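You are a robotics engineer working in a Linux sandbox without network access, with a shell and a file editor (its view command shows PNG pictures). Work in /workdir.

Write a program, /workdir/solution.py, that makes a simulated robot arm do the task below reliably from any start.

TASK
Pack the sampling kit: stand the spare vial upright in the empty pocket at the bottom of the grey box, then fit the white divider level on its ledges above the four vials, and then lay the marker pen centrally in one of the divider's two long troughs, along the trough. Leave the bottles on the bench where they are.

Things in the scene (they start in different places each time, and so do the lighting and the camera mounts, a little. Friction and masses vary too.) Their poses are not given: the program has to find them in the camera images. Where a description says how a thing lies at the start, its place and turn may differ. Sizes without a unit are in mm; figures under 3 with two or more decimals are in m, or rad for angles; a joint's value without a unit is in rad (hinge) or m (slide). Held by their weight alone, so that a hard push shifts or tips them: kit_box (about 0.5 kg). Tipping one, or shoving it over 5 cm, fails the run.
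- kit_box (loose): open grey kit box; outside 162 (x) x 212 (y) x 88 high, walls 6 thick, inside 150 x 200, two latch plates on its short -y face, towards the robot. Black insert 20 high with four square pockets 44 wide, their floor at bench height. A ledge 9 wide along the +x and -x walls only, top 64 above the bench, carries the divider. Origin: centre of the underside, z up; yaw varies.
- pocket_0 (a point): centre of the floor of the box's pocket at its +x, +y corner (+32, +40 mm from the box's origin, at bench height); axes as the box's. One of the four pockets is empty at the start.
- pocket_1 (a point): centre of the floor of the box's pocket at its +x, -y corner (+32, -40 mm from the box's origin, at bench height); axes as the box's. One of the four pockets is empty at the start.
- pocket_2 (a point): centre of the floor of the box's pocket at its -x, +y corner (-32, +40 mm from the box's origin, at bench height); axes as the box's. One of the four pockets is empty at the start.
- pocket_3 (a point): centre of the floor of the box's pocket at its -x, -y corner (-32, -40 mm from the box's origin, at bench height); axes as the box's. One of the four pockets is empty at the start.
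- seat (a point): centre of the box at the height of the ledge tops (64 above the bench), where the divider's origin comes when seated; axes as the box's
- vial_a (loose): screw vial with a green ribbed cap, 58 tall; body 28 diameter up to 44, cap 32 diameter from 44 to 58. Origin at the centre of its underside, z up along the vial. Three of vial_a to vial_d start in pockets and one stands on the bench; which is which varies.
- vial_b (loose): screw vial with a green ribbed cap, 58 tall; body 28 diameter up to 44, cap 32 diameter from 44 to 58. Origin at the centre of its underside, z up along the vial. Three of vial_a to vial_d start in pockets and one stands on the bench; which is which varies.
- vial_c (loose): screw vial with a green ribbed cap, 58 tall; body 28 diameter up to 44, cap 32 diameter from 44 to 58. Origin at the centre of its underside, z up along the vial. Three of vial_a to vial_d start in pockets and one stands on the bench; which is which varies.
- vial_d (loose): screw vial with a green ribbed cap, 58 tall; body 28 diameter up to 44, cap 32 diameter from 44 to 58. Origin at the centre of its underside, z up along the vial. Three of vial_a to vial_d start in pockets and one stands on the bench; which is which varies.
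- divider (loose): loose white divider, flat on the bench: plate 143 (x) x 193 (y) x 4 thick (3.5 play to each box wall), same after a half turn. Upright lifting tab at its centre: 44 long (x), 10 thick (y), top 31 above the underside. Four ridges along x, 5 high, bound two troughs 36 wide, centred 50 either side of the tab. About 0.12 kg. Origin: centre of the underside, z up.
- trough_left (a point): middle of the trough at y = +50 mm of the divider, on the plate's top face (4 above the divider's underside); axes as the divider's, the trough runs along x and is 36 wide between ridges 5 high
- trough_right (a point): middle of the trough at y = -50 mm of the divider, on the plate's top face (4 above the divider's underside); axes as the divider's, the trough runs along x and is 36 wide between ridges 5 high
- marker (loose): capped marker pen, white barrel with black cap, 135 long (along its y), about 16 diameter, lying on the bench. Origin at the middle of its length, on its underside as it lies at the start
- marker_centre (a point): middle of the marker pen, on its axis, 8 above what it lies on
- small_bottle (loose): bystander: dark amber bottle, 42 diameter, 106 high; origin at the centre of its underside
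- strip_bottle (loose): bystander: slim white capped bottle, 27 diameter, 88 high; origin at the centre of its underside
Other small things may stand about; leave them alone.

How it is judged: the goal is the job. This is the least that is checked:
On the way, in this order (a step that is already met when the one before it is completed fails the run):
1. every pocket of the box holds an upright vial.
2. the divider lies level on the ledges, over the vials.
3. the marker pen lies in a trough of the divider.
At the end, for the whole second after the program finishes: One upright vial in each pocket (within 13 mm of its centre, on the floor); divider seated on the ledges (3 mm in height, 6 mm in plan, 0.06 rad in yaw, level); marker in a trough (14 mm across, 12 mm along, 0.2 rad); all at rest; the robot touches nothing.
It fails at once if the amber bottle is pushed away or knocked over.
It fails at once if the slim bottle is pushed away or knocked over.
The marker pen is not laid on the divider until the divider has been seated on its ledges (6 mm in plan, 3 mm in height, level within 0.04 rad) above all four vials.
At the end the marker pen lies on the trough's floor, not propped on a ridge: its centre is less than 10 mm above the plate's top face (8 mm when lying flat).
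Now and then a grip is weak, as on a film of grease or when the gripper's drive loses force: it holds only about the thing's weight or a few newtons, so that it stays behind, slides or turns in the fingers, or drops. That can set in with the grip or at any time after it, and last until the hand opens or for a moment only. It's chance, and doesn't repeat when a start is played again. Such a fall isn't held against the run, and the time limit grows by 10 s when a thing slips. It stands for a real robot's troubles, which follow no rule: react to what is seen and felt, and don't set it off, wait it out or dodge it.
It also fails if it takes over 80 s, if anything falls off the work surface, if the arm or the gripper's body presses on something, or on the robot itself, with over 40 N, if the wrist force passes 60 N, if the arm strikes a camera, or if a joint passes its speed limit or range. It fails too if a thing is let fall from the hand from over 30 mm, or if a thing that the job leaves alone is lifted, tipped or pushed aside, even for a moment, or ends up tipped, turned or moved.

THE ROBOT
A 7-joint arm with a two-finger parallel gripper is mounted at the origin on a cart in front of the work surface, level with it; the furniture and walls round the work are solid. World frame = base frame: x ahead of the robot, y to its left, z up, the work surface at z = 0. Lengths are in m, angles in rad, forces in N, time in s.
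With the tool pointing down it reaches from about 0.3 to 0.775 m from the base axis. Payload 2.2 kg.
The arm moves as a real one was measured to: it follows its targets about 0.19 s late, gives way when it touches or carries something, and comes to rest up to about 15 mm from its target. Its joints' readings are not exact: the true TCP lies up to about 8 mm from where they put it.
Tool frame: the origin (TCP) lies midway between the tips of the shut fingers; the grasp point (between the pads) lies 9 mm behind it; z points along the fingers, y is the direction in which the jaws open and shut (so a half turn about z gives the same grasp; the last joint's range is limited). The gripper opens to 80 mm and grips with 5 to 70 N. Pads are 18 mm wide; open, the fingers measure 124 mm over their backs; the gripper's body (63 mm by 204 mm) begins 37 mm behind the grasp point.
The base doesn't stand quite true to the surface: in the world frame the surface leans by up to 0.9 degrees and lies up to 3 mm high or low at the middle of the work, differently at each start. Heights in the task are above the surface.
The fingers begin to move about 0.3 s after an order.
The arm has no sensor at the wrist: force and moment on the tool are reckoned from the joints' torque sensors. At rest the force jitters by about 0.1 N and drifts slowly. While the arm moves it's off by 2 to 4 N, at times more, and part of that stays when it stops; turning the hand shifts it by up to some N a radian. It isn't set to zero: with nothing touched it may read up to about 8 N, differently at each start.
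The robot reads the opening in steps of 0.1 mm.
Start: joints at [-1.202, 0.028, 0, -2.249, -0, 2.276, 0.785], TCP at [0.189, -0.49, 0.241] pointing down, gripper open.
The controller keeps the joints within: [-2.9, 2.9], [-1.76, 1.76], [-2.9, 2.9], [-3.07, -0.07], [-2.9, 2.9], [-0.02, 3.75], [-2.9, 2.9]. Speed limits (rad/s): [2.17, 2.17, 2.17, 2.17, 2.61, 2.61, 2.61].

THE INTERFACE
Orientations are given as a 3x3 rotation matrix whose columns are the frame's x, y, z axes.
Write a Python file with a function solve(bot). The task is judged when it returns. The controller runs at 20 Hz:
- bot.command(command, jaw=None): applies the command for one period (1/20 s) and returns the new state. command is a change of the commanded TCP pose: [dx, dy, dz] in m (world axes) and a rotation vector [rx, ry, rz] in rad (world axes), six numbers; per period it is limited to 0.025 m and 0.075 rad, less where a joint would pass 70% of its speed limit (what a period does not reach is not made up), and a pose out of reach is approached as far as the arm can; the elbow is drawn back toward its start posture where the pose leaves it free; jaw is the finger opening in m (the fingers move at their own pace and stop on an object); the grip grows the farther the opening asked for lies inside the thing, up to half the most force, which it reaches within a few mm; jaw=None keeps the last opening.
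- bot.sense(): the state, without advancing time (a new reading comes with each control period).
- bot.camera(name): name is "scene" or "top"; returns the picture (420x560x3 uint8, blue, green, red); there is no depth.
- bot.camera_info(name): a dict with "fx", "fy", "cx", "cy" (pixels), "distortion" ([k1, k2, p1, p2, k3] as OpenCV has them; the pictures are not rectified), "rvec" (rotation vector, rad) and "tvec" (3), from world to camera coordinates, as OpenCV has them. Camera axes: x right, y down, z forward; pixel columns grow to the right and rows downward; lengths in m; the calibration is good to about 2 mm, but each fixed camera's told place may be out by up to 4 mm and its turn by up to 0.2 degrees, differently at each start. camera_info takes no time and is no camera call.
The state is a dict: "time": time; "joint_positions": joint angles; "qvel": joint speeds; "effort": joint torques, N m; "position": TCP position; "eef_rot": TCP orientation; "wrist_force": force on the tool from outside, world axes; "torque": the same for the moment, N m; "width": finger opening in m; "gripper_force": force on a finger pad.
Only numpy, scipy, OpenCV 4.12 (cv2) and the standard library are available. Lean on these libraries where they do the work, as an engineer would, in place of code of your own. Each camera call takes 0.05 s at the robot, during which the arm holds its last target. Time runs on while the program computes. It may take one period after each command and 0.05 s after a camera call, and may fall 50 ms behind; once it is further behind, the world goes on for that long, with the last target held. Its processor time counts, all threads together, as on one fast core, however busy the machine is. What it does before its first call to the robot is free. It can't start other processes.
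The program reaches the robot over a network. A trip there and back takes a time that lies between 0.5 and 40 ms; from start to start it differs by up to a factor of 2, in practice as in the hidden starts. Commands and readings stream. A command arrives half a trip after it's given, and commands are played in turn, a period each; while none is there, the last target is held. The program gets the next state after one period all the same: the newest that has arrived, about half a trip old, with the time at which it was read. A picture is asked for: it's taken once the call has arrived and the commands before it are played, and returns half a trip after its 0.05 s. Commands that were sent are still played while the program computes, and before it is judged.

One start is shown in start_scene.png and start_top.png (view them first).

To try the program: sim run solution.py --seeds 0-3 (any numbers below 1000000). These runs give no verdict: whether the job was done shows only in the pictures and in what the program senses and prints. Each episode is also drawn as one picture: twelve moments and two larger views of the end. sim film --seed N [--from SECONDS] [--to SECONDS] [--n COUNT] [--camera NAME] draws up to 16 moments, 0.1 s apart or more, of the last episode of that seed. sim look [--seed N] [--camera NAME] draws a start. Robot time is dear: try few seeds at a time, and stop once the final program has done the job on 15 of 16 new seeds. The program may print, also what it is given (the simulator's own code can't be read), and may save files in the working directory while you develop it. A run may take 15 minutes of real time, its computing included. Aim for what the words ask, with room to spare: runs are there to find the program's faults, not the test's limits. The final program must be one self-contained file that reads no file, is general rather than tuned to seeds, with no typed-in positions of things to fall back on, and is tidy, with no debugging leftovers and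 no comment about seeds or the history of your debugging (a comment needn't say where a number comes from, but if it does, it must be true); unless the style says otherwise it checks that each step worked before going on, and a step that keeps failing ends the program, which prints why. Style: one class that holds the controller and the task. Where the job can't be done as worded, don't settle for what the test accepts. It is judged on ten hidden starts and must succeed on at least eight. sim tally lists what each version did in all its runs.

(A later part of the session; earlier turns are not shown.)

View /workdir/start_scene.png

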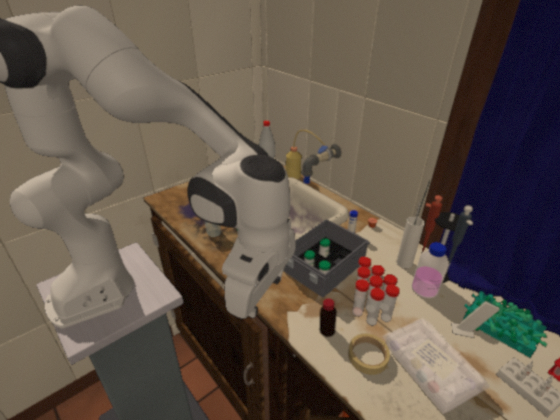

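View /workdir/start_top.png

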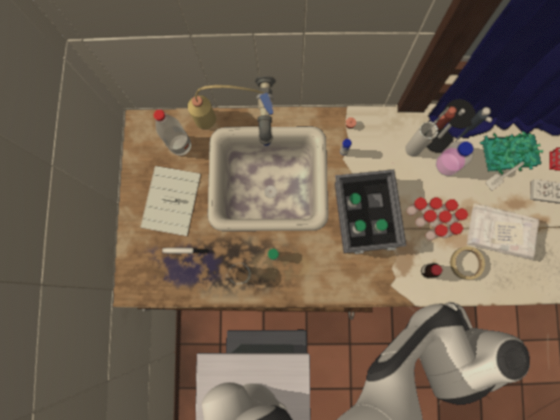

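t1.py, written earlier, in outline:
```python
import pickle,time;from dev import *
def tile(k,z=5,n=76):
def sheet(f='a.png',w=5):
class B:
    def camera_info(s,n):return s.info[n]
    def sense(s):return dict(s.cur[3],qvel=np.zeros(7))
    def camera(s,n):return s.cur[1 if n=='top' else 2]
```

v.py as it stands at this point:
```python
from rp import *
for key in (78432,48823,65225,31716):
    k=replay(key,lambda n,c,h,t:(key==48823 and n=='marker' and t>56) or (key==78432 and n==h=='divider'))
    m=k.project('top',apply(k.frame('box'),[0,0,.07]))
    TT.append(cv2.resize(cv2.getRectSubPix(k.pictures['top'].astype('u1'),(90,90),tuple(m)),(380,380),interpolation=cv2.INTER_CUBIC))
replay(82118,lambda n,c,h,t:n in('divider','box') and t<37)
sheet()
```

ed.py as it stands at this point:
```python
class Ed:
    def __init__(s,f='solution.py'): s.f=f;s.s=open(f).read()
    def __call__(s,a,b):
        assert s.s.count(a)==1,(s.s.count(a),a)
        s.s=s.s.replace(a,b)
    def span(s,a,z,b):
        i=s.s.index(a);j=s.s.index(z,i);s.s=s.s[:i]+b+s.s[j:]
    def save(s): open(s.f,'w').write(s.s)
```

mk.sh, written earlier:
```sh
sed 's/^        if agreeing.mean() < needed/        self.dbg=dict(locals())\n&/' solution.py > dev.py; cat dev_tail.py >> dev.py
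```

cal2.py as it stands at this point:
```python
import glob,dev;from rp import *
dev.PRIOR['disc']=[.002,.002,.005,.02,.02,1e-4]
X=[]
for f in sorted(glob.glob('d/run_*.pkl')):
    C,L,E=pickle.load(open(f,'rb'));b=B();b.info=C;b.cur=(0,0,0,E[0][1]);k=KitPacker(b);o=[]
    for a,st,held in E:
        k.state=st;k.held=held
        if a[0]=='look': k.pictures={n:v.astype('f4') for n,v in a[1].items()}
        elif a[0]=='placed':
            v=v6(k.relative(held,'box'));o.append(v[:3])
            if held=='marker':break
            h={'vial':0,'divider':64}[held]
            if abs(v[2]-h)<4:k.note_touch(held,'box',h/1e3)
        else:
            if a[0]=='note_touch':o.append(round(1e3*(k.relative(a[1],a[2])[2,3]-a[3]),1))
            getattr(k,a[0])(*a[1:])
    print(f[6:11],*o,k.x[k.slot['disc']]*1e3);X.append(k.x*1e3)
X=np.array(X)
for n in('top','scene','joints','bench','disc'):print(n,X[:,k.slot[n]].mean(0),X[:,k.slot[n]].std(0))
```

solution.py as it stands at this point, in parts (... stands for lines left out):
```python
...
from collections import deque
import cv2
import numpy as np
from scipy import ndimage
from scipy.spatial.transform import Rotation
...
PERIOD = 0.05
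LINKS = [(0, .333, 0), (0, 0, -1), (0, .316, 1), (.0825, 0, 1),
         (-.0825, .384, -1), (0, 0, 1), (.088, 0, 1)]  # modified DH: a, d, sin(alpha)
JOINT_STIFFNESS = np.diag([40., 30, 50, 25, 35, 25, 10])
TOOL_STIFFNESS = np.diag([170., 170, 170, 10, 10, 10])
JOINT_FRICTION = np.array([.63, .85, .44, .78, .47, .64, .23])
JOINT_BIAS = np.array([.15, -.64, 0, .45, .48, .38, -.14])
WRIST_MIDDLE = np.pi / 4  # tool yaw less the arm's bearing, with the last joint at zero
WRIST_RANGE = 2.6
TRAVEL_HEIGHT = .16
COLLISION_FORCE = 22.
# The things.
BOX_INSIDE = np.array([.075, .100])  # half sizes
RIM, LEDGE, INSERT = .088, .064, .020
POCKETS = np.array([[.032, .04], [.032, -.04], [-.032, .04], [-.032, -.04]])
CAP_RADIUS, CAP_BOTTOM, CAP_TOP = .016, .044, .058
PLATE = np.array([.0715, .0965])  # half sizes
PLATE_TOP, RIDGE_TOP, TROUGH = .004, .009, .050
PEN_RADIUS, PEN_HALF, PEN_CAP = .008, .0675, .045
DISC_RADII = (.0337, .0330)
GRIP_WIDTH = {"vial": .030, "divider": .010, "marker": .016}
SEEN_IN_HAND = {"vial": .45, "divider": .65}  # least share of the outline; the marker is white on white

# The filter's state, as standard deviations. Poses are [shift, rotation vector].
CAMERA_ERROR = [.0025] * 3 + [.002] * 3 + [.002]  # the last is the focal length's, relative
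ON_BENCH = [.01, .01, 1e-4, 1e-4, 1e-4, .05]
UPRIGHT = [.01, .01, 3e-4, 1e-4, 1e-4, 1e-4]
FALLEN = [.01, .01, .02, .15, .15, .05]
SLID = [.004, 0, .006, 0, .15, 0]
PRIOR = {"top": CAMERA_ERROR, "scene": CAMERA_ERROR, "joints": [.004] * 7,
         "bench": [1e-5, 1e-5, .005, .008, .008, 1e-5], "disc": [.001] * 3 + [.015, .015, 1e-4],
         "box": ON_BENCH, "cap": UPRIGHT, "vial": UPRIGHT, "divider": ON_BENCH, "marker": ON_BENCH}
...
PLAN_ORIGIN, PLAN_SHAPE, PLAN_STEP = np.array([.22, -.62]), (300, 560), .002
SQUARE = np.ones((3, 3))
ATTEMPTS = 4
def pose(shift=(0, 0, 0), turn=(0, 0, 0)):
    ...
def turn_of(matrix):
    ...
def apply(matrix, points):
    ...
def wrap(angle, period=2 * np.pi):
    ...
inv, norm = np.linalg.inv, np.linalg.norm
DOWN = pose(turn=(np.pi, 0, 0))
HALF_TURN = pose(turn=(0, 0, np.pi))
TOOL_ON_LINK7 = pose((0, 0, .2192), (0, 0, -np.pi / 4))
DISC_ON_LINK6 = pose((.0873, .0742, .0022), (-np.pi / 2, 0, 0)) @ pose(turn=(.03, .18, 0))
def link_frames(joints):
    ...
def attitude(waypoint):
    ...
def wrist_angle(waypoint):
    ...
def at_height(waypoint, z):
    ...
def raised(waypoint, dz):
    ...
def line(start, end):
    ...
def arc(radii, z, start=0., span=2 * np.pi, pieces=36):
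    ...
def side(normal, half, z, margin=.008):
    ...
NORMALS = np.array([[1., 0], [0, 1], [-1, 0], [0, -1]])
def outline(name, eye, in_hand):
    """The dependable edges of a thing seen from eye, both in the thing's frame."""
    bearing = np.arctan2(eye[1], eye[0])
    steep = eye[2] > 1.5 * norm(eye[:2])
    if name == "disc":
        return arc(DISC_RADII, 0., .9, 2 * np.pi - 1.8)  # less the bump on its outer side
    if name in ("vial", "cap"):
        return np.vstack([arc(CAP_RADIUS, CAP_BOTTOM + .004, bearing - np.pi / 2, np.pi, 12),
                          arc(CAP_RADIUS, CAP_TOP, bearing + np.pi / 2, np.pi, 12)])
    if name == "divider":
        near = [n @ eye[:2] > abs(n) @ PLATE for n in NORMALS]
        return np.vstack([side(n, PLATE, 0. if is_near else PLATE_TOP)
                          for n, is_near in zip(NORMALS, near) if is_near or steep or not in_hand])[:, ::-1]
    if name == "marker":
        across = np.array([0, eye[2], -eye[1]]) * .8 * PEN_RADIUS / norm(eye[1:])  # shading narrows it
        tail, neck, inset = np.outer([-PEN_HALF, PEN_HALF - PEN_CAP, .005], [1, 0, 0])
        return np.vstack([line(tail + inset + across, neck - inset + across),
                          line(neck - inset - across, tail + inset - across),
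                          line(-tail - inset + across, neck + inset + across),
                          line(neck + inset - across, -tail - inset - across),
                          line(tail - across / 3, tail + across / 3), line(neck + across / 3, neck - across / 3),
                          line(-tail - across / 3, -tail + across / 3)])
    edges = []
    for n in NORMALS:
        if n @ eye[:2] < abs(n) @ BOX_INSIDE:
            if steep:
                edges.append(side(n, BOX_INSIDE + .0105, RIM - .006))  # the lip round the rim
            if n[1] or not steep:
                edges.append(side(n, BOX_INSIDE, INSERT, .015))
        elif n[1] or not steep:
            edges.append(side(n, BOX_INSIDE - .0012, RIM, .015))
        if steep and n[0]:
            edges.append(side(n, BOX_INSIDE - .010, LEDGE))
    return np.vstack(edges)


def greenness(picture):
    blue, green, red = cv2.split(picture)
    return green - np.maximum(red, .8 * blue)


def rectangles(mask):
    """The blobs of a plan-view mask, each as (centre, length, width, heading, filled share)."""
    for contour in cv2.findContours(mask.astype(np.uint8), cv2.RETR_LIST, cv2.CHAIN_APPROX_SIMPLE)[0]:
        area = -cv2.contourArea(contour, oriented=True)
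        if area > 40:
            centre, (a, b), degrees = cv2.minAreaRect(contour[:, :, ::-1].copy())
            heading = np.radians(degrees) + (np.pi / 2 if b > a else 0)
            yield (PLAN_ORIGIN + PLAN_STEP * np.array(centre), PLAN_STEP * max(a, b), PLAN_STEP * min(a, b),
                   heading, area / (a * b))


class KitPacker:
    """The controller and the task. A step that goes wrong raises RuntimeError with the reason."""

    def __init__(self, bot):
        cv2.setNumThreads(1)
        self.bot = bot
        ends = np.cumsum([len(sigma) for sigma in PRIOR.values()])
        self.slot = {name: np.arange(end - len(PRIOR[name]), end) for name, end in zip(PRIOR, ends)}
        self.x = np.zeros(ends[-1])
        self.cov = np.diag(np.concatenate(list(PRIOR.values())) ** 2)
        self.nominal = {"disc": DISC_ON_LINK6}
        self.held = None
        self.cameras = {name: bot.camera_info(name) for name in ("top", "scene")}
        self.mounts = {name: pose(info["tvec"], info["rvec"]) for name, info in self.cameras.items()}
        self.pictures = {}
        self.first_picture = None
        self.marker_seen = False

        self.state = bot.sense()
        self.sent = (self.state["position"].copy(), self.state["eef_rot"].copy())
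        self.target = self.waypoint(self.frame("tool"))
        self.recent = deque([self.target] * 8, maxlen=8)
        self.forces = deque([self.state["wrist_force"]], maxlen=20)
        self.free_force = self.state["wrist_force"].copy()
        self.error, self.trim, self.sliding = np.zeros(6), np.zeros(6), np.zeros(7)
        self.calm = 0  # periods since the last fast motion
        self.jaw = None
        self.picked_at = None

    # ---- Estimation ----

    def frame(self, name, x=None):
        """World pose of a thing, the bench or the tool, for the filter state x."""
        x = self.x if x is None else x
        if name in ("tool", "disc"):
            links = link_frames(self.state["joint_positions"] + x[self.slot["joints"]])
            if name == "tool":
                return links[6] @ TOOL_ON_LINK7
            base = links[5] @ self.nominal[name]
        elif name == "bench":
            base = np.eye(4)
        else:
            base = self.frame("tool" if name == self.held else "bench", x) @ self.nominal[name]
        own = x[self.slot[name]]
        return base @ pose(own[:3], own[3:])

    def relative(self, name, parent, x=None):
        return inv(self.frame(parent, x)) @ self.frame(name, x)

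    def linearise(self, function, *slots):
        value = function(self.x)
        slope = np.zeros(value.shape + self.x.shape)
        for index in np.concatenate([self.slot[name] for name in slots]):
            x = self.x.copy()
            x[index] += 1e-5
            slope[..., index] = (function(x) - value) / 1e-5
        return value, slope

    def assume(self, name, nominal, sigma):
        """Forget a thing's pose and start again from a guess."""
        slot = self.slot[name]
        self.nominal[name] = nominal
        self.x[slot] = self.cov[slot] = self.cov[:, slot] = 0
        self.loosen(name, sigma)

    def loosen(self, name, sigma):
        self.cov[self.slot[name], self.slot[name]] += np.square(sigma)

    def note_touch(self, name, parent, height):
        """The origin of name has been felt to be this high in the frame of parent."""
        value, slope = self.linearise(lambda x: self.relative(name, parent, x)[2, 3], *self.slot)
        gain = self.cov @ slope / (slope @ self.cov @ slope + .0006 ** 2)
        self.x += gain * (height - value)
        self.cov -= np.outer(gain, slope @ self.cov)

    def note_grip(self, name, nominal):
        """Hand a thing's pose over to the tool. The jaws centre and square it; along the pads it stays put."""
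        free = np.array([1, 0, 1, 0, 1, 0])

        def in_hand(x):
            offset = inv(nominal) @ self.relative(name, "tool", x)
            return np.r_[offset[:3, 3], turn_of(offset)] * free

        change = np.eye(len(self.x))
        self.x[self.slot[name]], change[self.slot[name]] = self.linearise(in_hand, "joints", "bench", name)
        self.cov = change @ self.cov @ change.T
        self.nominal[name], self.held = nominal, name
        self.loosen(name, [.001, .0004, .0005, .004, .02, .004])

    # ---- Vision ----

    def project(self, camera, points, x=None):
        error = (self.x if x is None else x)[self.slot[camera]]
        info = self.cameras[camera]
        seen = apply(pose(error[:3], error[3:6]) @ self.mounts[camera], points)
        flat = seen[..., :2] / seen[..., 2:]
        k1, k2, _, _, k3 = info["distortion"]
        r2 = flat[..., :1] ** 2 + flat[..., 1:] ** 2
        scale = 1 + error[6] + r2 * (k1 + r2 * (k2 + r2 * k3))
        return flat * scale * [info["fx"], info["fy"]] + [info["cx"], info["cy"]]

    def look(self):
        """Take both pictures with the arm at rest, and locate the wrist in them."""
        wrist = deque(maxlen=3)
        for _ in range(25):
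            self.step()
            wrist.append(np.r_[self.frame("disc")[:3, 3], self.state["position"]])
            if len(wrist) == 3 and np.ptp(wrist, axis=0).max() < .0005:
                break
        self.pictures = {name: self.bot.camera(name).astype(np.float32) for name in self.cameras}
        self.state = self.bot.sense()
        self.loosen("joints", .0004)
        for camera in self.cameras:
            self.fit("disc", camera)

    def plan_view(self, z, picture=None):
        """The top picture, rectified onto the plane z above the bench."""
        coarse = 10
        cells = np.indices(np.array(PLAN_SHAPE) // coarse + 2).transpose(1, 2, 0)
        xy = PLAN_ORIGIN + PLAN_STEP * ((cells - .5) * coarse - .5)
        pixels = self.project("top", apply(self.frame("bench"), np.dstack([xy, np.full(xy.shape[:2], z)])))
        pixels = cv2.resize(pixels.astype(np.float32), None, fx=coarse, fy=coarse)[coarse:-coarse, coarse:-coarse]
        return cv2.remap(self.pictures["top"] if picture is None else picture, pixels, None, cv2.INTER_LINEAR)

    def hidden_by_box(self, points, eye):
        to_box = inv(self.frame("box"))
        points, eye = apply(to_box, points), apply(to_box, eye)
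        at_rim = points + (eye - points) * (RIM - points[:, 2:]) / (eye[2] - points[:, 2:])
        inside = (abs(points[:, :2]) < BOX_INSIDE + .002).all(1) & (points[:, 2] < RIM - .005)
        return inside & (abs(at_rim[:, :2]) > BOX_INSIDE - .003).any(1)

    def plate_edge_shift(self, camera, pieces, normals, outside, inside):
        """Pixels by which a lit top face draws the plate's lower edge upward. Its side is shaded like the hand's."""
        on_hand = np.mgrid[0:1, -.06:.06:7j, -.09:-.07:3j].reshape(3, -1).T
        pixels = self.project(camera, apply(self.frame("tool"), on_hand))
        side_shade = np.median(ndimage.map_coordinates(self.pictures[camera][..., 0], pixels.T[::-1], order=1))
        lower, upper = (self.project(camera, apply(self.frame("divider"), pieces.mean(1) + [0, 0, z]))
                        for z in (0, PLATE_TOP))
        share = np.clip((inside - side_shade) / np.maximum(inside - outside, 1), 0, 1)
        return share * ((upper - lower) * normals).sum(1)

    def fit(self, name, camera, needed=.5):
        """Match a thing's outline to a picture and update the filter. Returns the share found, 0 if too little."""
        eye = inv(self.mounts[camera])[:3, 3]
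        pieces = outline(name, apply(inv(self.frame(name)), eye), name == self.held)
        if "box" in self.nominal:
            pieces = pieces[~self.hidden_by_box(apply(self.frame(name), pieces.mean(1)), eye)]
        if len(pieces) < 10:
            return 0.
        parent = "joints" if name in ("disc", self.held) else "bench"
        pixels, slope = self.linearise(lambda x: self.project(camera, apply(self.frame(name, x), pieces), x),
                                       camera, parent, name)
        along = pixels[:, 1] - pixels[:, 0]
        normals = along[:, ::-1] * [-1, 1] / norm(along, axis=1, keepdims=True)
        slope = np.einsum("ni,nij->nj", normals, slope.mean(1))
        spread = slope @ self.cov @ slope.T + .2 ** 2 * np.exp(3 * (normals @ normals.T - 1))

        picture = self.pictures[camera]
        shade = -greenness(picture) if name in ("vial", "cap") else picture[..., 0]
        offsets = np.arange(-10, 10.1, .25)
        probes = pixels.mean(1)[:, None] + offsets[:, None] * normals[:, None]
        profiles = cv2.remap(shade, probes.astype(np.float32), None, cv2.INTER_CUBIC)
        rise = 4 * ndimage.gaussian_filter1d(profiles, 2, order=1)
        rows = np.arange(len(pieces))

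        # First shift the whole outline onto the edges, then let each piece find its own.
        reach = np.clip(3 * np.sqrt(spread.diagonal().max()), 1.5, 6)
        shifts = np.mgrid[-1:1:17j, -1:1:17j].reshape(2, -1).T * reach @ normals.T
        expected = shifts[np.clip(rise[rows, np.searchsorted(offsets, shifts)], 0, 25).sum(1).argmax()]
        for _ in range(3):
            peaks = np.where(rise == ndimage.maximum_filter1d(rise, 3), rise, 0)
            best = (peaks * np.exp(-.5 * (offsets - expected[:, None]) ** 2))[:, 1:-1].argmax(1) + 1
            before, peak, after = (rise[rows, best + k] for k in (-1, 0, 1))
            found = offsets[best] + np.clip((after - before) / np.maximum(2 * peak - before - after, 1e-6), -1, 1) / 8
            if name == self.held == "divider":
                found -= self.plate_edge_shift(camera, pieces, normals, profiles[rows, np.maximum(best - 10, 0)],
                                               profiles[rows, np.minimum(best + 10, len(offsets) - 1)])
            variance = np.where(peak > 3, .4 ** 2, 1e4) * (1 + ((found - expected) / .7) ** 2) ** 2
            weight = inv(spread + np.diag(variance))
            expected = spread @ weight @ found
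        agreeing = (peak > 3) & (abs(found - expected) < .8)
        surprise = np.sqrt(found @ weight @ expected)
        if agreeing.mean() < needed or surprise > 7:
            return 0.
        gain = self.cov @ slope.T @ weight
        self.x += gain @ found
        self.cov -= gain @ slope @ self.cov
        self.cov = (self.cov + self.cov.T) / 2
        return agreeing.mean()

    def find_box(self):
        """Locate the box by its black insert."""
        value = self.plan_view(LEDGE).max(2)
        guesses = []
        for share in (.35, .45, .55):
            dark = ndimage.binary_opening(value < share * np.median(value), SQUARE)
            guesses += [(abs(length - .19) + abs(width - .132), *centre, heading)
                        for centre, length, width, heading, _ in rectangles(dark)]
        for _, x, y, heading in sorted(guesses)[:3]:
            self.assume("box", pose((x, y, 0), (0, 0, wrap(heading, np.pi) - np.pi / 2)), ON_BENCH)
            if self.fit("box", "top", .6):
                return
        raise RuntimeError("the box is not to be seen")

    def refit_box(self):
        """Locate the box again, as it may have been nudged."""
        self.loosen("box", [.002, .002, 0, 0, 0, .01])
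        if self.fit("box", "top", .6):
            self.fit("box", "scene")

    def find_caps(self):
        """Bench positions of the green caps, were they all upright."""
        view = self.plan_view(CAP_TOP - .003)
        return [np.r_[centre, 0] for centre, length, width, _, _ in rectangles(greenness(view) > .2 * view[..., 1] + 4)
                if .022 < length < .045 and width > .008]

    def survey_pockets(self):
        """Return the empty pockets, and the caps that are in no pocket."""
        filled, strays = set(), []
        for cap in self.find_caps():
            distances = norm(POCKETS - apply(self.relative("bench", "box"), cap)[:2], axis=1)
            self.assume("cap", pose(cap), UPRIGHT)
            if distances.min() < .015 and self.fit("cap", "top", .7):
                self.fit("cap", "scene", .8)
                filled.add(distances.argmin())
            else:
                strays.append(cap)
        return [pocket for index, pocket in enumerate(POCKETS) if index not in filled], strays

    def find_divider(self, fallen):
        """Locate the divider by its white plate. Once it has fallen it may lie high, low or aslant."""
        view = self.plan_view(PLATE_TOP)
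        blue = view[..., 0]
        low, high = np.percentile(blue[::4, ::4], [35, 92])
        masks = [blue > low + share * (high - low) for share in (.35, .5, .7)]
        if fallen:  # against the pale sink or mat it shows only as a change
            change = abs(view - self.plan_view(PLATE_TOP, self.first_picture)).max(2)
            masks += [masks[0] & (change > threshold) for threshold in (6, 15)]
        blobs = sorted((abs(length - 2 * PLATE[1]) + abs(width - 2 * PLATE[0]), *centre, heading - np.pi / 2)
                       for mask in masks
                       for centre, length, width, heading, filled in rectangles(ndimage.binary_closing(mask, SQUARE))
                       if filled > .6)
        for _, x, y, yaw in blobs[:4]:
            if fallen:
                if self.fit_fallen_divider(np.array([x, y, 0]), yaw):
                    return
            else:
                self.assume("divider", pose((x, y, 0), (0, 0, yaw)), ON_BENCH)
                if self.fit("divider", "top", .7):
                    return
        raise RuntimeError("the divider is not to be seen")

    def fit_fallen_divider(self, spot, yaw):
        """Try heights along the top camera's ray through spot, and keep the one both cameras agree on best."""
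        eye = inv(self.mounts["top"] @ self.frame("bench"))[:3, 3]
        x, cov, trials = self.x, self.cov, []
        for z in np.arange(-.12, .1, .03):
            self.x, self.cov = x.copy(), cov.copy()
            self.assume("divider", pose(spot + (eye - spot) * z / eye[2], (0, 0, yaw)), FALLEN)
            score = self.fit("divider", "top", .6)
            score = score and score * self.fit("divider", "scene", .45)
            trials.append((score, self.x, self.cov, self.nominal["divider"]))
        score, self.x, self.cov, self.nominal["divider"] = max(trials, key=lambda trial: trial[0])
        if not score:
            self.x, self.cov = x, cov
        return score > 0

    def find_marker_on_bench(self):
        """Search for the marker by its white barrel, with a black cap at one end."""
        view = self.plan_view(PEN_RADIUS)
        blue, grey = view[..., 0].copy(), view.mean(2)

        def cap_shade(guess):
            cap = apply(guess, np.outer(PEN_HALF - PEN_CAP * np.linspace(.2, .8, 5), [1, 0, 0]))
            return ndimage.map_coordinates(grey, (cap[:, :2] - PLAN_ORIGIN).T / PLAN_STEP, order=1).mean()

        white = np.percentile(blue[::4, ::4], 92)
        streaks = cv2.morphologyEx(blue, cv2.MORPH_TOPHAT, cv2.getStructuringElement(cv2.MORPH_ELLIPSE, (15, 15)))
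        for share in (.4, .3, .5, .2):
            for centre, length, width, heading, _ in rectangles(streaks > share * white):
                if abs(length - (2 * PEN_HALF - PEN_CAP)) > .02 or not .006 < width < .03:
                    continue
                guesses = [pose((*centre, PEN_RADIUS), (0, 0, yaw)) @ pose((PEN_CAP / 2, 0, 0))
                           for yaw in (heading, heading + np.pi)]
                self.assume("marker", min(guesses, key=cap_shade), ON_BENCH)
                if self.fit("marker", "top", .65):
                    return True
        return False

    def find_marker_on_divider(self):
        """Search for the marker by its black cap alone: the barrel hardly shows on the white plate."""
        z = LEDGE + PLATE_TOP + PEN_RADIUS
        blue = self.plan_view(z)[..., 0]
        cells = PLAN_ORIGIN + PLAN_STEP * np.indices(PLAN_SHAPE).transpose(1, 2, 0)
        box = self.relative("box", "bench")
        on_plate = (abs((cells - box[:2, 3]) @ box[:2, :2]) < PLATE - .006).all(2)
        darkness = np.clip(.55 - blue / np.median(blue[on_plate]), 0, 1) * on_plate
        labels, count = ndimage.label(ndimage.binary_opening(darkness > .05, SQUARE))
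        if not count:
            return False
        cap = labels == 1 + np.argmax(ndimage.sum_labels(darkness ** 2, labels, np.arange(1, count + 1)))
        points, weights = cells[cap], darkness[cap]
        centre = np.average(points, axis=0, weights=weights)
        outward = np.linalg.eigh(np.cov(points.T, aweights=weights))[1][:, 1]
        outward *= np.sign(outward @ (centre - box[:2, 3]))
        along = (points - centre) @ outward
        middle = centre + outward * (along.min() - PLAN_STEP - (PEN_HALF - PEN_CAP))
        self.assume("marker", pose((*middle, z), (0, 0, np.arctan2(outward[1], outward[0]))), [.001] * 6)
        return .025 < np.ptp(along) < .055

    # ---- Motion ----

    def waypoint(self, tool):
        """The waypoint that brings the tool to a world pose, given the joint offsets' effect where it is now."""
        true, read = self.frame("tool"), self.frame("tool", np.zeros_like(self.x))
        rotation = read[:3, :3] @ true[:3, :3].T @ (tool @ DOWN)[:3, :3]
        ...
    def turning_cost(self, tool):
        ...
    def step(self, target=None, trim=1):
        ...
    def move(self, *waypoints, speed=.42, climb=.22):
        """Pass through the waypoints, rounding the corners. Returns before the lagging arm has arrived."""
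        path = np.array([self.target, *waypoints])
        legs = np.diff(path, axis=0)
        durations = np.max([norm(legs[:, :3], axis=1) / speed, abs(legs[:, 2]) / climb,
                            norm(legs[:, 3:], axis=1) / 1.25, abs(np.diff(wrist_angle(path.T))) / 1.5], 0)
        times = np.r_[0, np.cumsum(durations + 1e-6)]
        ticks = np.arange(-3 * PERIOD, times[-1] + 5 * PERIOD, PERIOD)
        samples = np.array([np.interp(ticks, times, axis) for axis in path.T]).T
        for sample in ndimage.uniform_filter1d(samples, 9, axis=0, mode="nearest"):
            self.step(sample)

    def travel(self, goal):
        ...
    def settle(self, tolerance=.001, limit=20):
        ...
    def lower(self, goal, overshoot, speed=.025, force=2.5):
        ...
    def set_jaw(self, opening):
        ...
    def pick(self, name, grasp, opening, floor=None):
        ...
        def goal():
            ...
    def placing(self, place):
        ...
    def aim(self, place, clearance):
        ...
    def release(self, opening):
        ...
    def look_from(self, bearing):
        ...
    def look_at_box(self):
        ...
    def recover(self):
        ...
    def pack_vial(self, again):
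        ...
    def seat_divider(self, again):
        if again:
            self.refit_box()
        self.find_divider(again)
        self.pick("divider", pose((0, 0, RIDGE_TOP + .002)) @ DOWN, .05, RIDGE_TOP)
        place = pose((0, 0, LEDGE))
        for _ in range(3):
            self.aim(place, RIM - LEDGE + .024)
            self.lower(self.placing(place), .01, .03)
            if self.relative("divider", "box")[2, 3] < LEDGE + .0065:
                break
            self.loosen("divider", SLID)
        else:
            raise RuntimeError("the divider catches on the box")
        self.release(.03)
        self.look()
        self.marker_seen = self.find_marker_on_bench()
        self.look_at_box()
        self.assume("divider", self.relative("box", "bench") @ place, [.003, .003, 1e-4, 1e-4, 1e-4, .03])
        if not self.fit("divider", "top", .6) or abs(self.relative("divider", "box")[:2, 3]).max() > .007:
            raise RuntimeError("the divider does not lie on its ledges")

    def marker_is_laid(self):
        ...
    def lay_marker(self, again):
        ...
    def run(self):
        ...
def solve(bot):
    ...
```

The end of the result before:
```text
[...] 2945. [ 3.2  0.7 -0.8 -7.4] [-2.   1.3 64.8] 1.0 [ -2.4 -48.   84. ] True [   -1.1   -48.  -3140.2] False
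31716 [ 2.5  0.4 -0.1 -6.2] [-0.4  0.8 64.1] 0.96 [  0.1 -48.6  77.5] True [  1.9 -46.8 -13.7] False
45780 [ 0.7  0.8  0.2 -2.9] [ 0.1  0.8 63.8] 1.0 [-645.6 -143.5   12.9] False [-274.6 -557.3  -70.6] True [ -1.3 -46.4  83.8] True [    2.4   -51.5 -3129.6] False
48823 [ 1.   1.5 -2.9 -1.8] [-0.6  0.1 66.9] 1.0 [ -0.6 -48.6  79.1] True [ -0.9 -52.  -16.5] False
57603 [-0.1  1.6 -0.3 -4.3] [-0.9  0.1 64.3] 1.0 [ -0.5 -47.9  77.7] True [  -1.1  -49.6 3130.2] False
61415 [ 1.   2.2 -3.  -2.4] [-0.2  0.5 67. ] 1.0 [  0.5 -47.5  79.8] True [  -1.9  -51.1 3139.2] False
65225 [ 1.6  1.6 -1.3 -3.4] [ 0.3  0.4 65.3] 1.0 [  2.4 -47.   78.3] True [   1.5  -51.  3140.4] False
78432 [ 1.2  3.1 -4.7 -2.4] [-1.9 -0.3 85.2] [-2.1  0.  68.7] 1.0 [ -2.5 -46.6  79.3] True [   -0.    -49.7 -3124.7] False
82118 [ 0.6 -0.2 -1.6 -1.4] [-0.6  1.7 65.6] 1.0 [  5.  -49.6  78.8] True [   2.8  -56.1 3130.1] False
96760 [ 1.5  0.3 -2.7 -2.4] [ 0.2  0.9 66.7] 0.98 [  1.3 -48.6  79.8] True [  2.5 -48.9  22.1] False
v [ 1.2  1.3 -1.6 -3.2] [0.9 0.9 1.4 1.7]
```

```bash
cd /workdir; sed -i 's/< LEDGE + .0065:/< LEDGE + .009:/' solution.py; sh mk.sh; cat > drop_tail.py <<'E'
PLAN=eval(open('/workdir/plan.txt').read())
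_step,_grip=Dev.step,Dev.note_grip
def grip(s,n,g):
    _grip(s,n,g);key=int(abs(s.cameras['top']['tvec'][0])*1e7)%100000
    t=PLAN.get(key,{}).pop(n,None)
    if t is not None:s.tdrop=s.state['time']+t
def step(s,*a,**k):
    d=s.state['time']-getattr(s,'tdrop',1e9);j=s.jaw
    if -.3<d<-.05 and s.held: s.jaw=GRIP_WIDTH[s.held]+.005
    try:_step(s,*a,**k)
    finally:s.jaw=j
Dev.step,Dev.note_grip=step,grip
E
echo "sed 's#d/run_#d/drop_#' dev.py | cat - drop_tail.py > drop.py" >> mk.sh; sh mk.sh
echo "{72885:dict(vial=.6,divider=1.0),89150:dict(divider=1.6,marker=1.0),57603:dict(divider=3.5,marker=3.2),31716:dict(vial=1.0)}" > plan.txt; sim run drop.py --seeds 0-3 > o2.txt; grep -v -e 'fit .* top' -e caps -e 'fit [cb]' o2.txt
```

```text
seed 0: ran (76.04 s, 0.46 s of it while the program computed)
  peaks (forces smoothed over 0.04 s; joint_speed as a share of its limit): {'wrist_N': 11.49, 'joint_speed': 0.66}
  printed:
    5.9 grip vial [-0.2 -0.   0.7  0.   0.4 -0. ] 29.4
    pack_vial, attempt 1: the vial slipped out of the fingers
    7.0 RECOVER
    15.8 grip vial [-0.2  0.   0.9  0.   0.7  0. ] 29.4
    19.3 fit vial scene 0.7916666666666666 0.79 1.7 [-0.9  0.1  2.1 -0.4 -6.9  0. ]
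    21.9 LOWERED vial True [33.8 40.3 -0.1  1.9 -1.4 -3.9]
    31.2 touch divider err 1.1
    32.8 grip divider [ 0.2  0.  -1.2 -0.  -2.4 -0. ] 9.8
    seat_divider, attempt 1: the divider slipped out of the fingers
    34.2 RECOVER
    37.5 fit divider scene 0.0 0.44 4.0 
    37.5 fit divider scene 0.0 0.28 4.4 
    37.5 fit divider scene 0.0 0.26 7.8 
    37.5 fit divider scene 0.9482758620689655 0.95 5.1 
    37.5 fit divider scene 0.9396551724137931 0.94 4.0 
    37.5 fit divider scene 0.0 0.40 6.6 
    37.5 fit divider scene 0.0 0.26 7.6 
    37.5 fit divider scene 0.0 0.39 3.8 
    43.9 touch divider err -0.9
    45.7 grip divider [-0.5  0.  -0.5  0.   0.8 -0. ] 9.8
    49.9 fit divider scene 0.9310344827586207 0.93 2.0 [ 1.2  0.1 -0.5  1.8 12.8  2.9]
    52.8 LOWERED divider True [-0.7  1.6 64.4  0.4 -1.2  5.3]
    61.7 touch marker err -0.2
    63.3 grip marker [-1.6 -0.   0.3 -0.   1.5  0. ] 14.7
    70.5 LOWERED marker False [  0.8 -48.   78.4   0.7  -0.2  -0.5]
    The kit is packed.
    74.6 FINAL divider [ 1.4  2.  64.   0.  -0.  -2.6]
    74.6 FINAL marker [ -0.9 -49.8  76.    0.    0.  -17.3]
    key 72885
seed 1: ran (61.61 s, 0.34 s of it while the program computed)
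  peaks (forces smoothed over 0.04 s; joint_speed as a share of its limit): {'wrist_N': 9.17, 'joint_speed': 0.64}
  printed:
    5.8 grip vial [-0.5 -0.   0.5  0.   0.7 -0. ] 29.6
    9.6 fit vial scene 0.4583333333333333 0.46 1.2 [-1.2  0.1  2.4 -0.4  1.3  0. ]
    12.3 LOWERED vial True [32.4 40.7  0.8  1.4 -2.1  1.2]
    21.5 touch divider err -1.9
    23.4 grip divider [ 0.3 -0.   0.   0.   1.1 -0. ] 9.8
    seat_divider, attempt 1: the divider slipped out of the fingers
    25.4 RECOVER
    28.4 fit divider scene 0.0 0.37 3.8 
    28.4 fit divider scene 0.0 0.23 5.3 
    28.4 fit divider scene 0.0 0.24 5.8 
    28.4 fit divider scene 0.0 0.52 7.0 
    28.4 fit divider scene 0.8620689655172413 0.86 3.6 
    33.4 touch divider err 1.4
    35.2 grip divider [ 0.5  0.  -1.1  0.  -1.4 -0. ] 9.8
    38.5 fit divider scene 0.9310344827586207 0.93 3.1 [-0.9  0.  -1.   3.9 20.9  4.8]
    41.4 LOWERED divider True [ 0.   1.7 64.9  0.9 -0.4  0.6]
    50.4 touch marker err -0.0
    52.1 grip marker [ 1.5  0.   0.3 -0.  -1.5 -0. ] 14.6
    lay_marker, attempt 1: the marker slipped out of the fingers
    53.6 RECOVER
    lay_marker, attempt 2: the marker is not to be seen
    56.8 RECOVER
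    lay_marker, attempt 3: the marker is not to be seen
    58.8 RECOVER
    lay_marker, attempt 4: the marker is not to be seen
    Giving up: lay_marker keeps failing.
    60.2 FINAL divider [ 0.5  2.  64.   0.  -0.  -2.8]
    60.2 FINAL marker [-374.  -519.1   -5.4 2334.2 2101.1   -1.8]
    key 89150
seed 2: ran (59.02 s, 0.33 s of it while the program computed)
  peaks (forces smoothed over 0.04 s; joint_speed as a share of its limit): {'wrist_N': 11.98, 'joint_speed': 0.55}
  printed:
    5.8 grip vial [-0.1 -0.   0.7  0.   0.8 -0. ] 29.4
    9.3 fit vial scene 0.75 0.75 2.0 [-0.9  0.1  2.9 -0.5 -2.4  0. ]
    12.0 LOWERED vial True [32.6 42.3  0.5  3.4  0.3 -0.8]
    21.1 touch divider err 2.0
    22.9 grip divider [-0.7 -0.  -0.2  0.  -0.6  0. ] 9.8
    seat_divider, attempt 1: the divider slipped out of the fingers
    26.9 RECOVER
    29.9 fit divider scene 0.0 0.22 3.9 
    29.9 fit divider scene 0.0 0.24 3.1 
    29.9 fit divider scene 0.9821428571428571 0.98 2.5 
    29.9 fit divider scene 0.9824561403508771 0.98 2.1 
    29.9 fit divider scene 1.0 1.00 2.0 
    29.9 fit divider scene 1.0 1.00 1.9 
    34.4 touch divider err 0.1
    36.3 grip divider [-0.2 -0.  -0.1 -0.   0.6 -0. ] 9.8
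    38.3 fit divider scene 0.8448275862068966 0.84 2.4 [ 0.3 -0.1  0.2 -1.6 26.6  3.6]
    41.2 LOWERED divider True [   0.     0.4   64.6   -0.8   -4.1 3141. ]
    49.4 touch marker err -0.7
    51.0 grip marker [-1.2 -0.  -0.4  0.   2.4 -0. ] 14.7
    lay_marker, attempt 1: the marker slipped out of the fingers
    54.7 RECOVER
    The kit is packed.
    57.6 FINAL divider [ 0.2  2.2 64.   0.  -0.  -3.6]
    57.6 FINAL marker [  -3.1  -52.    76.     0.    -0.  3128.7]
    key 57603
seed 3: ran (60.75 s, 0.3 s of it while the program computed)
  peaks (forces smoothed over 0.04 s; joint_speed as a share of its limit): {'wrist_N': 11.81, 'joint_speed': 0.57}
  printed:
    5.7 grip vial [-0.5 -0.   0.5  0.   1.   0. ] 29.4
    pack_vial, attempt 1: the vial slipped out of the fingers
    7.3 RECOVER
    15.6 grip vial [-0.2  0.   0.5 -0.   0.1 -0. ] 29.6
    18.6 fit vial scene 0.625 0.62 0.8 [ 0.2  0.   0.1 -0.1  1.2  0. ]
    21.0 LOWERED vial True [34.  41.8  0.1  1.1 -4.   1.6]
    29.9 touch divider err 0.9
    31.8 grip divider [-0.2 -0.  -1.   0.  -0.6  0. ] 9.8
    35.9 fit divider scene 1.0 1.00 2.0 [ -0.1  -0.   -0.9  -3.3 -16.7   3.9]
    38.8 LOWERED divider True [    2.      1.8    65.9     0.6     2.4 -3135.4]
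    46.9 touch marker err -1.1
    48.4 grip marker [-0.7  0.  -0.5 -0.  -0.9 -0. ] 14.7
    55.3 LOWERED marker True [  1.8 -47.7  76.   -0.1  -1.   -0.3]
    The kit is packed.
    59.4 FINAL divider [ 2.   1.7 64.   0.  -0.   2.7]
    59.4 FINAL marker [  1.  -49.2  76.   -0.    0.  -19.5]
    key 31716
seed 0 drawn, picture: /workdir/pics/film_25_0.png
seed 1 drawn, picture: /workdir/pics/film_25_1.png
seed 2 drawn, picture: /workdir/pics/film_25_2.png
seed 3 drawn, picture: /workdir/pics/film_25_3.png
4 run
```

```bash
cd /workdir; cat > rec.py <<'E'
import pickle,sys,cv2,numpy as np
T=[]
for f in sys.argv[1:]:
    C,L,E=pickle.load(open(f'd/{f}.pkl','rb'));last=-9
    for a,st,h in E:
        if a[0]=='look' and st['position'][0]<.1:
            if st['time']-last>4:T.append(np.hstack([a[1]['top'][110:330,100:450],a[1]['scene'][130:350,130:400]]))
            last=st['time']
T+=[T[0]*0]*(len(T)%2)
cv2.imwrite('a.png',cv2.resize(np.vstack([np.hstack(T[i:i+2]) for i in range(0,len(T),2)]),None,fx=1.6,fy=1.6,interpolation=cv2.INTER_CUBIC))
E
python3 rec.py drop_72885 drop_89150 drop_57603 drop_31716
```

View /workdir/a.png

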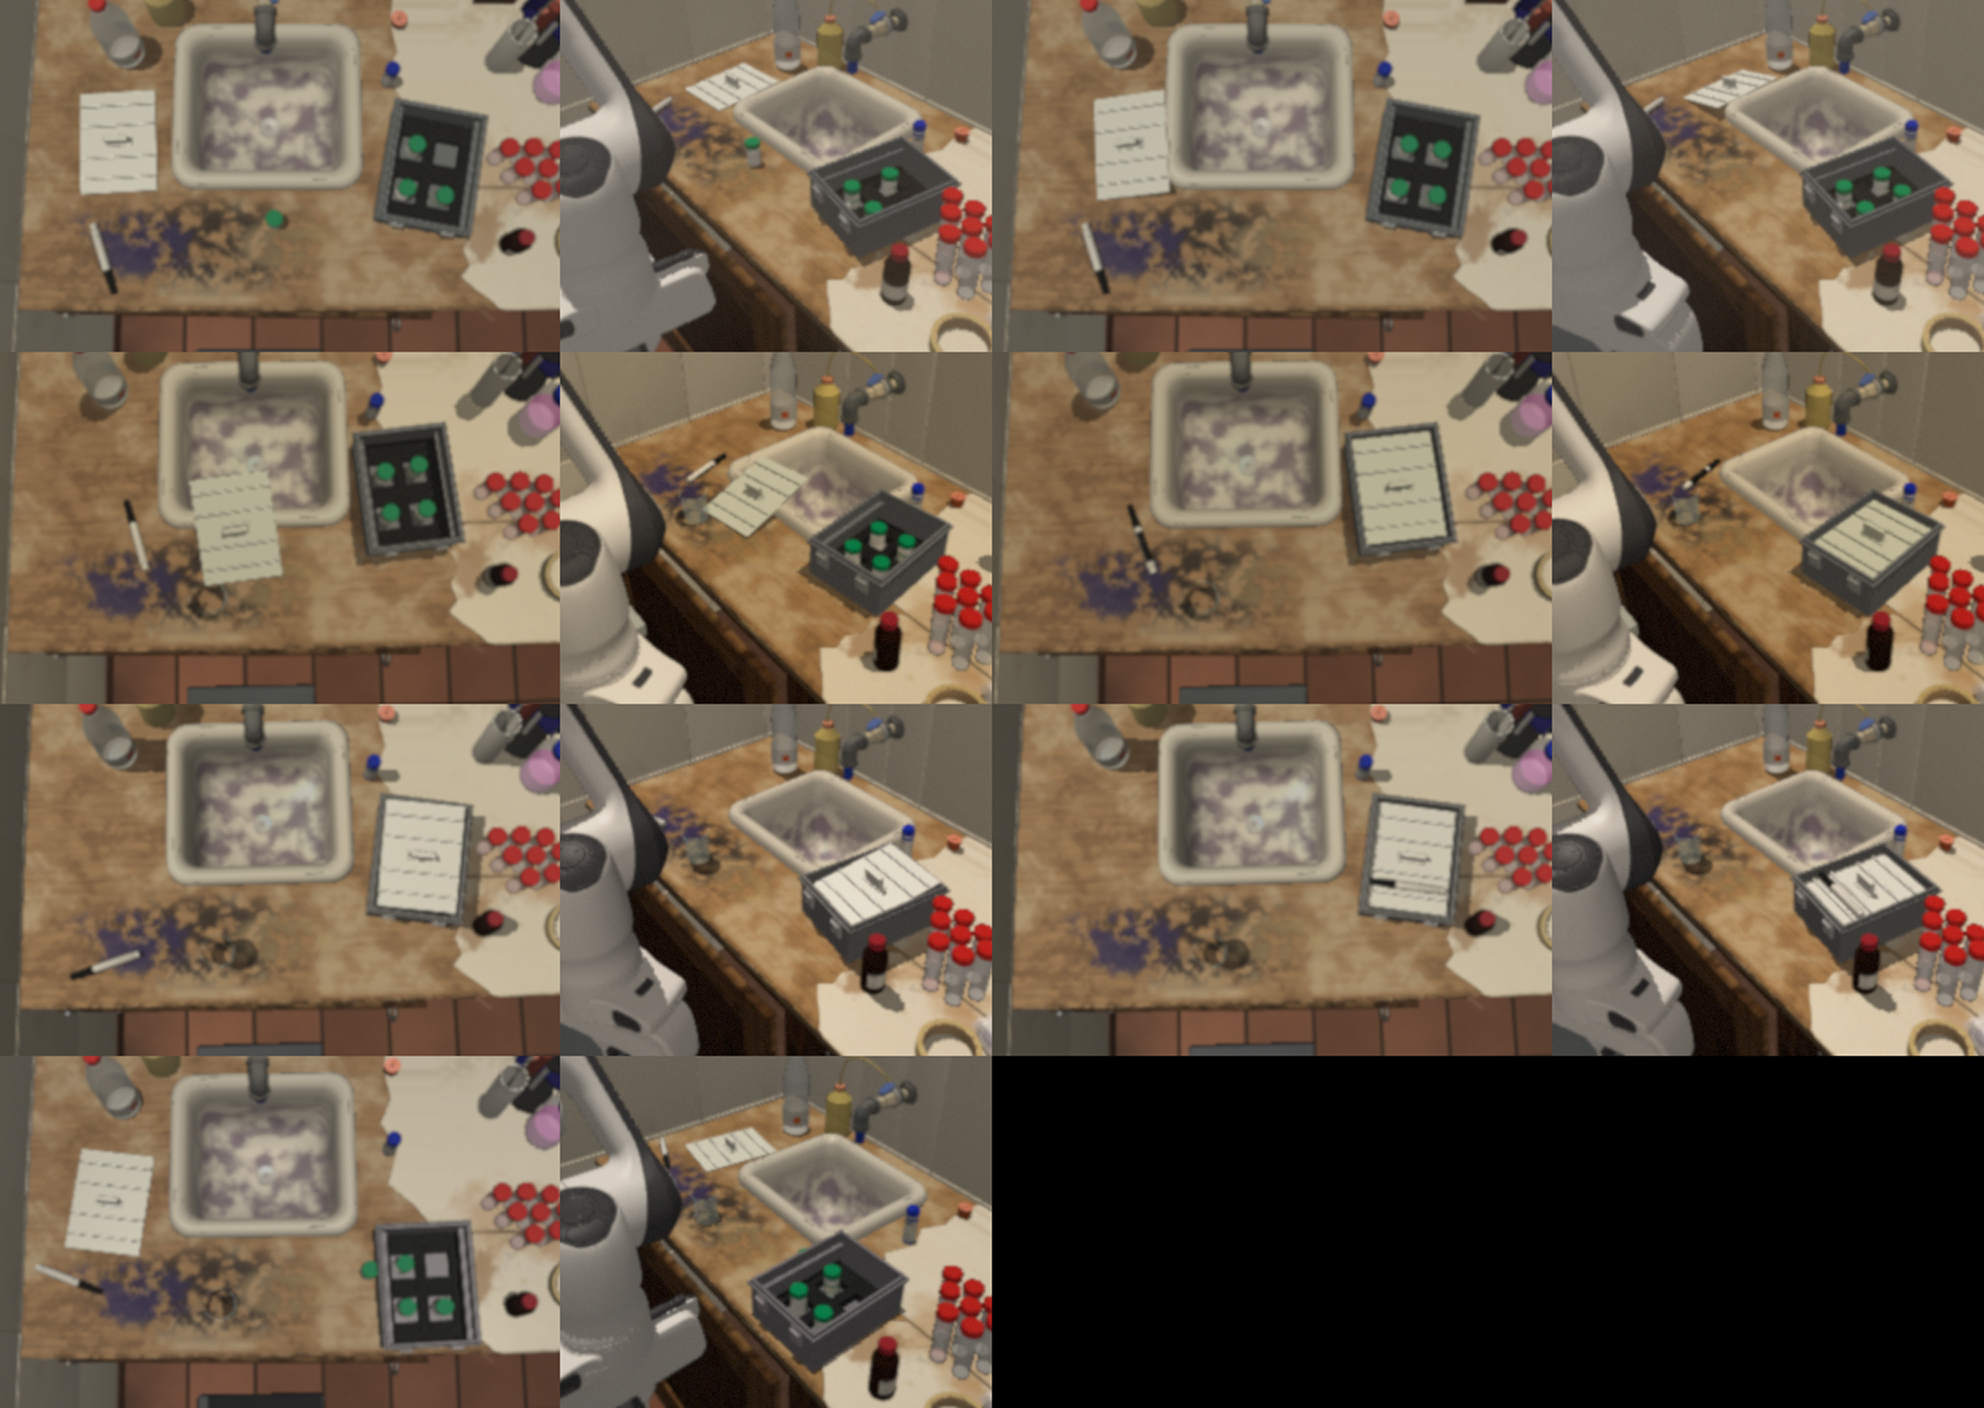

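```bash
cd /workdir; cat > v.py <<'E'
import pickle;from t1 import *
C,L,E=pickle.load(open('d/drop_89150.pkl','rb'));b=B();b.info=C;b.cur=(0,0,0,E[0][1]);k=KitPacker(b)
a=[a for a,_,_ in E if a[0]=='look'][-1];k.pictures={n:v.astype('f4') for n,v in a[1].items()};k.x=a[2]
v=k.plan_view(.008)[90:180,350:440];cv2.imwrite('a.png',cv2.resize(v,None,fx=10,fy=10,interpolation=cv2.INTER_CUBIC).clip(0,255).astype('u1'))
E
python3 v.py
```

View /workdir/a.png

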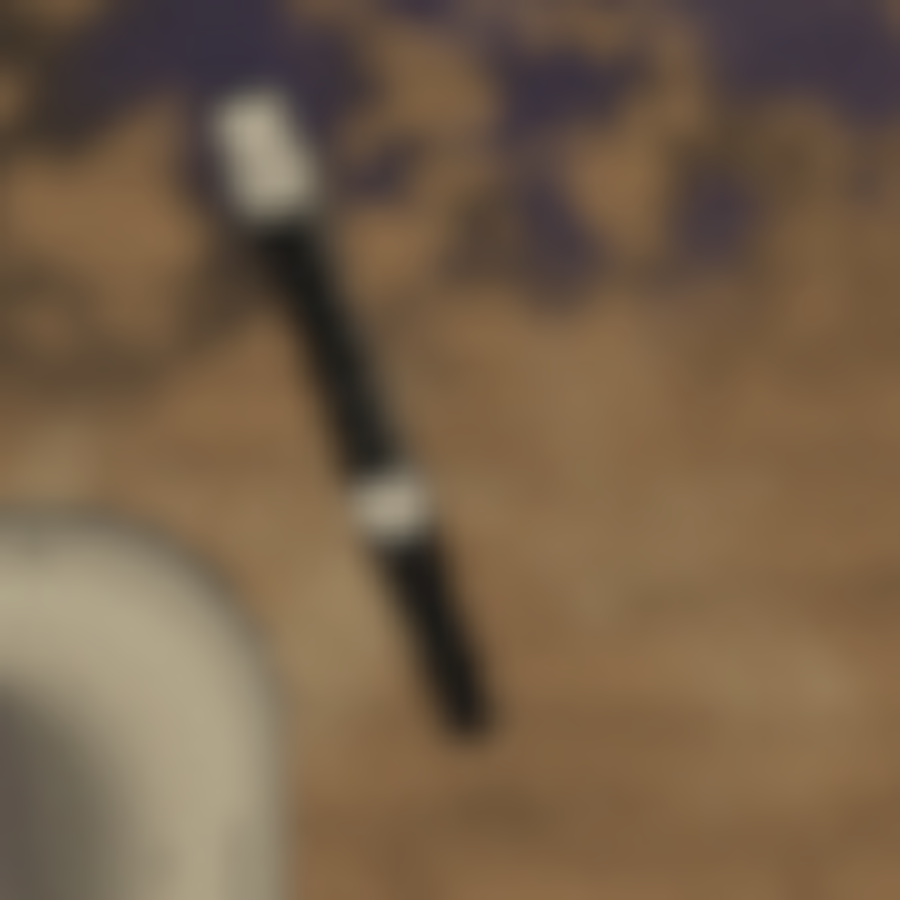

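```bash
cd /workdir; python3 - <<'E'
from ed import Ed
R=Ed()
R("PEN_RADIUS, PEN_HALF, PEN_CAP = .008, .0675, .045\n",'''PEN_RADIUS, PEN_HALF = .008, .0675
# Spans along the marker that look alike from all sides. Between tail and neck, one side bears a black label.
PEN_TAIL, PEN_NECK, PEN_CAP = (-PEN_HALF, -.041), (.012, .0245), (.0245, PEN_HALF)
PEN_WHITE, PEN_BLACK = np.array([.018, -.046, -.054, -.062]), np.array([.031, .045, .059])  # spots within them
''')
R.span("        tail, neck, inset","    edges = []\n    for n in NORMALS",'''        axis = np.array([1., 0, 0])
        edges = [line(x * axis - sign * across / 3, x * axis + sign * across / 3)
                 for x, sign in ((-PEN_HALF, 1), (PEN_CAP[0], -1), (PEN_HALF, 1))]
        for span, sign in ((PEN_TAIL, 1), (PEN_NECK, 1), (PEN_CAP, -1)):
            start, end, rim = (span[0] + .003) * axis, (span[1] - .003) * axis, sign * across
            edges += [line(start + rim, end + rim), line(end - rim, start - rim)]
        return np.vstack(edges)
''')
R('''def rectangles(mask):''','''def sample(view, points):
    """A plan view's values at bench positions."""
    cells = np.moveaxis((points - PLAN_ORIGIN) / PLAN_STEP, -1, 0)
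    return ndimage.map_coordinates(view, cells, order=1, mode="nearest")


def rectangles(mask):''')
R('''        for sample in ndimage.uniform_filter1d(samples, 9, axis=0, mode="nearest"):
            self.step(sample)''','''        for target in ndimage.uniform_filter1d(targets, 9, axis=0, mode="nearest"):
            self.step(target)''')
R("        samples = np.array([np.interp","        targets = np.array([np.interp")
R.span("    def find_marker_on_bench","    def find_marker_on_divider",'''    def find_marker_on_bench(self):
        """Try every white spot next to a black one as the marker's neck, with every heading."""
        blue = self.plan_view(PEN_RADIUS)[..., 0]
        blue = blue / np.percentile(blue[::4, ::4], 92)
        streaks = cv2.morphologyEx(blue, cv2.MORPH_TOPHAT, cv2.getStructuringElement(cv2.MORPH_ELLIPSE, (13, 13)))
        spots = (streaks > .25) & (ndimage.minimum_filter(blue, 11) < .3)
        necks = PLAN_ORIGIN + 2 * PLAN_STEP * np.argwhere(spots[::2, ::2])[:, None, None]
        yaws = np.radians(np.arange(0, 360, 3))
        along = np.c_[np.cos(yaws), np.sin(yaws)][:, None]

        def probe(view, x, y=0.):
            return sample(view, necks + (x - PEN_WHITE[0])[:, None] * along + y * along[..., ::-1] * [-1, 1])

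        beside = np.minimum(*(probe(blue, PEN_WHITE[::2], y).max(2) for y in (-.014, .014)))
        beyond = probe(blue, np.array([-PEN_HALF - .008]))[..., 0]
        contrast = probe(blue, PEN_WHITE).min(2) - np.maximum(beside, beyond)
        black = probe(blue, PEN_BLACK).max(2)
        scores = np.where((contrast > .2) & (black < .35), 1 + contrast - black, 0)
        for _ in range(3):
            if not scores.any():
                break
            neck, yaw = np.unravel_index(scores.argmax(), scores.shape)
            middle = necks[neck, 0, 0] - PEN_WHITE[0] * along[yaw, 0]
            self.assume("marker", pose((*middle, PEN_RADIUS), (0, 0, yaws[yaw])), ON_BENCH)
            if self.fit("marker", "top", .65):
                return True
            scores[norm(necks - necks[neck], axis=-1).ravel() < .015] = 0
        return False

''')
R('''by its black cap alone: the barrel hardly shows''','''by its black parts: the white ones hardly show''')
R.span("        cap = labels == 1 +","    # ---- Motion",'''        blob = labels == 1 + np.argmax(ndimage.sum_labels(darkness ** 2, labels, np.arange(1, count + 1)))
        points, weights = cells[blob], darkness[blob]
        centre = np.average(points, axis=0, weights=weights)
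        axis = np.linalg.eigh(np.cov(points.T, aweights=weights))[1][:, 1]
        if not .025 < np.ptp(points @ axis) < .065:
            return False
        guesses = []
        for along in (axis, -axis):
            ends = (points - centre) @ along
            for shift in (ends.min() - PLAN_STEP - PEN_CAP[0], ends.max() + PLAN_STEP - PEN_NECK[0]):  # cap or label
                middle = centre + shift * along
                white, black = (sample(blue, middle + np.outer(spots, along)) for spots in (PEN_WHITE, PEN_BLACK))
                guesses.append((white.mean() - black.mean(), *middle, np.arctan2(along[1], along[0])))
        _, x, y, yaw = max(guesses)
        self.assume("marker", pose((x, y, z), (0, 0, yaw)), [.001] * 6)
        return True

''')
R.save()
E
sh mk.sh; cat > ev2.py <<'E'
import glob,pickle,time;from t1 import *
for f in sorted(glob.glob('d/run_*.pkl')+glob.glob('d/drop_*.pkl')):
    C,L,E=pickle.load(open(f,'rb'));b=B();b.info=C;b.cur=(0,0,0,E[0][1]);k=KitPacker(b);o=[];T=0
    for a,st,held in [e for e in E if e[0][0]=='look']:
        k.state=st;k.pictures={n:v.astype('f4') for n,v in a[1].items()};k.x,k.cov,k.nominal=a[2].copy(),a[3].copy(),dict(a[4])
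        t=time.time();k.dbg=None;r=k.find_marker_on_bench();T=max(T,time.time()-t)
        o.append('%d,%d:%d'%(*k.frame('marker')[:2,3]*100,k.dbg['agreeing'].mean()*100) if r else '-'+('%d'%(k.dbg['agreeing'].mean()*100) if k.dbg else ''))
    print(f[2:12],'%.2f'%T,*o,k.find_marker_on_divider(),v6(k.relative('marker','box'))[[0,1,5]])
E
python3 ev2.py
```

```text
drop_31716 0.07 42,31:96 42,31:92 42,32:92 42,32:92 42,32:92 42,32:92 -46 42,32:92 42,32:96 42,32:92 - -50 - True [ -1.  -49.2 -18.8]
drop_57603 0.03 36,25:100 35,25:100 35,25:100 - - 35,25:100 35,25:100 35,25:100 35,25:100 - -42 - True [  -1.1  -52.  3130.9]
drop_72885 0.03 37,25:96 37,25:92 37,25:89 37,25:96 37,25:92 - - 37,25:92 - 37,25:100 37,25:100 - - -39 - True [ -2.8 -49.7 -19.6]
drop_89150 0.04 48,18:100 49,17:100 49,17:100 - 49,17:100 49,17:100 49,17:100 49,17:100 49,17:100 - - 48,15:100 48,15:100 48,15:100 False [-473.8  -24.4 1818.7]
run_24791. 0.02 38,27:100 38,27:100 39,27:100 - - 38,27:100 38,27:100 - - - - True [    0.3   -49.6 -3137.4]
run_28009. 0.05 41,18:100 41,18:75 41,18:92 -28 - 41,18:96 41,18:96 - - - - True [ -5.4 -49.1   4.7]
run_2945.p 0.04 36,20:100 37,20:100 37,20:100 - - 37,20:100 37,20:100 - - 37,20:100 - -35 - True [    2.4   -47.9 -3136. ]
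run_31716. 0.08 42,31:96 -22 42,32:92 42,32:92 -31 42,32:92 42,32:92 42,32:96 - -47 - - - - True [ -0.2 -46.8 -14.4]
run_45780. 0.05 45,32:100 45,32:100 45,32:100 45,32:100 - 45,32:100 45,32:100 45,32:100 - -35 45,32:100 - -42 -46 True [    4.    -51.3 -3127.8]
run_48823. 0.02 41,16:100 41,16:96 41,16:100 - - 41,16:100 41,16:100 - - - - - - - - True [   59.6   -81.7 -1771.6]
run_57603. 0.03 36,25:100 35,25:100 35,25:100 - - 35,25:100 35,25:100 - -39 - - True [   0.9  -49.7 3129.6]
run_61415. 0.05 38,19:100 39,19:100 39,19:100 -35 - 39,19:100 39,19:100 -39 -57 -28 - True [   -0.1   -51.  -3141.5]
run_65225. 0.05 41,21:100 40,21:100 41,21:100 - -39 40,21:100 -35 40,21:100 40,21:100 - - - - - True [   3.4  -51.  3139.4]
run_78432. 0.03 37,30:100 37,30:100 37,30:100 - - 37,30:100 37,30:100 37,30:100 - - - - - - - True [    2.2   -49.8 -3125.2]
run_82118. 0.05 39,15:92 39,15:96 39,15:100 - -42 39,15:92 39,15:96 - 39,15:100 39,15:96 - - - True [   4.8  -56.1 3130.1]
run_96760. 0.06 35,27:100 35,27:96 35,27:96 -31 -38 34,27:100 34,27:100 - - -35 - True [  0.4 -49.   22.3]
```

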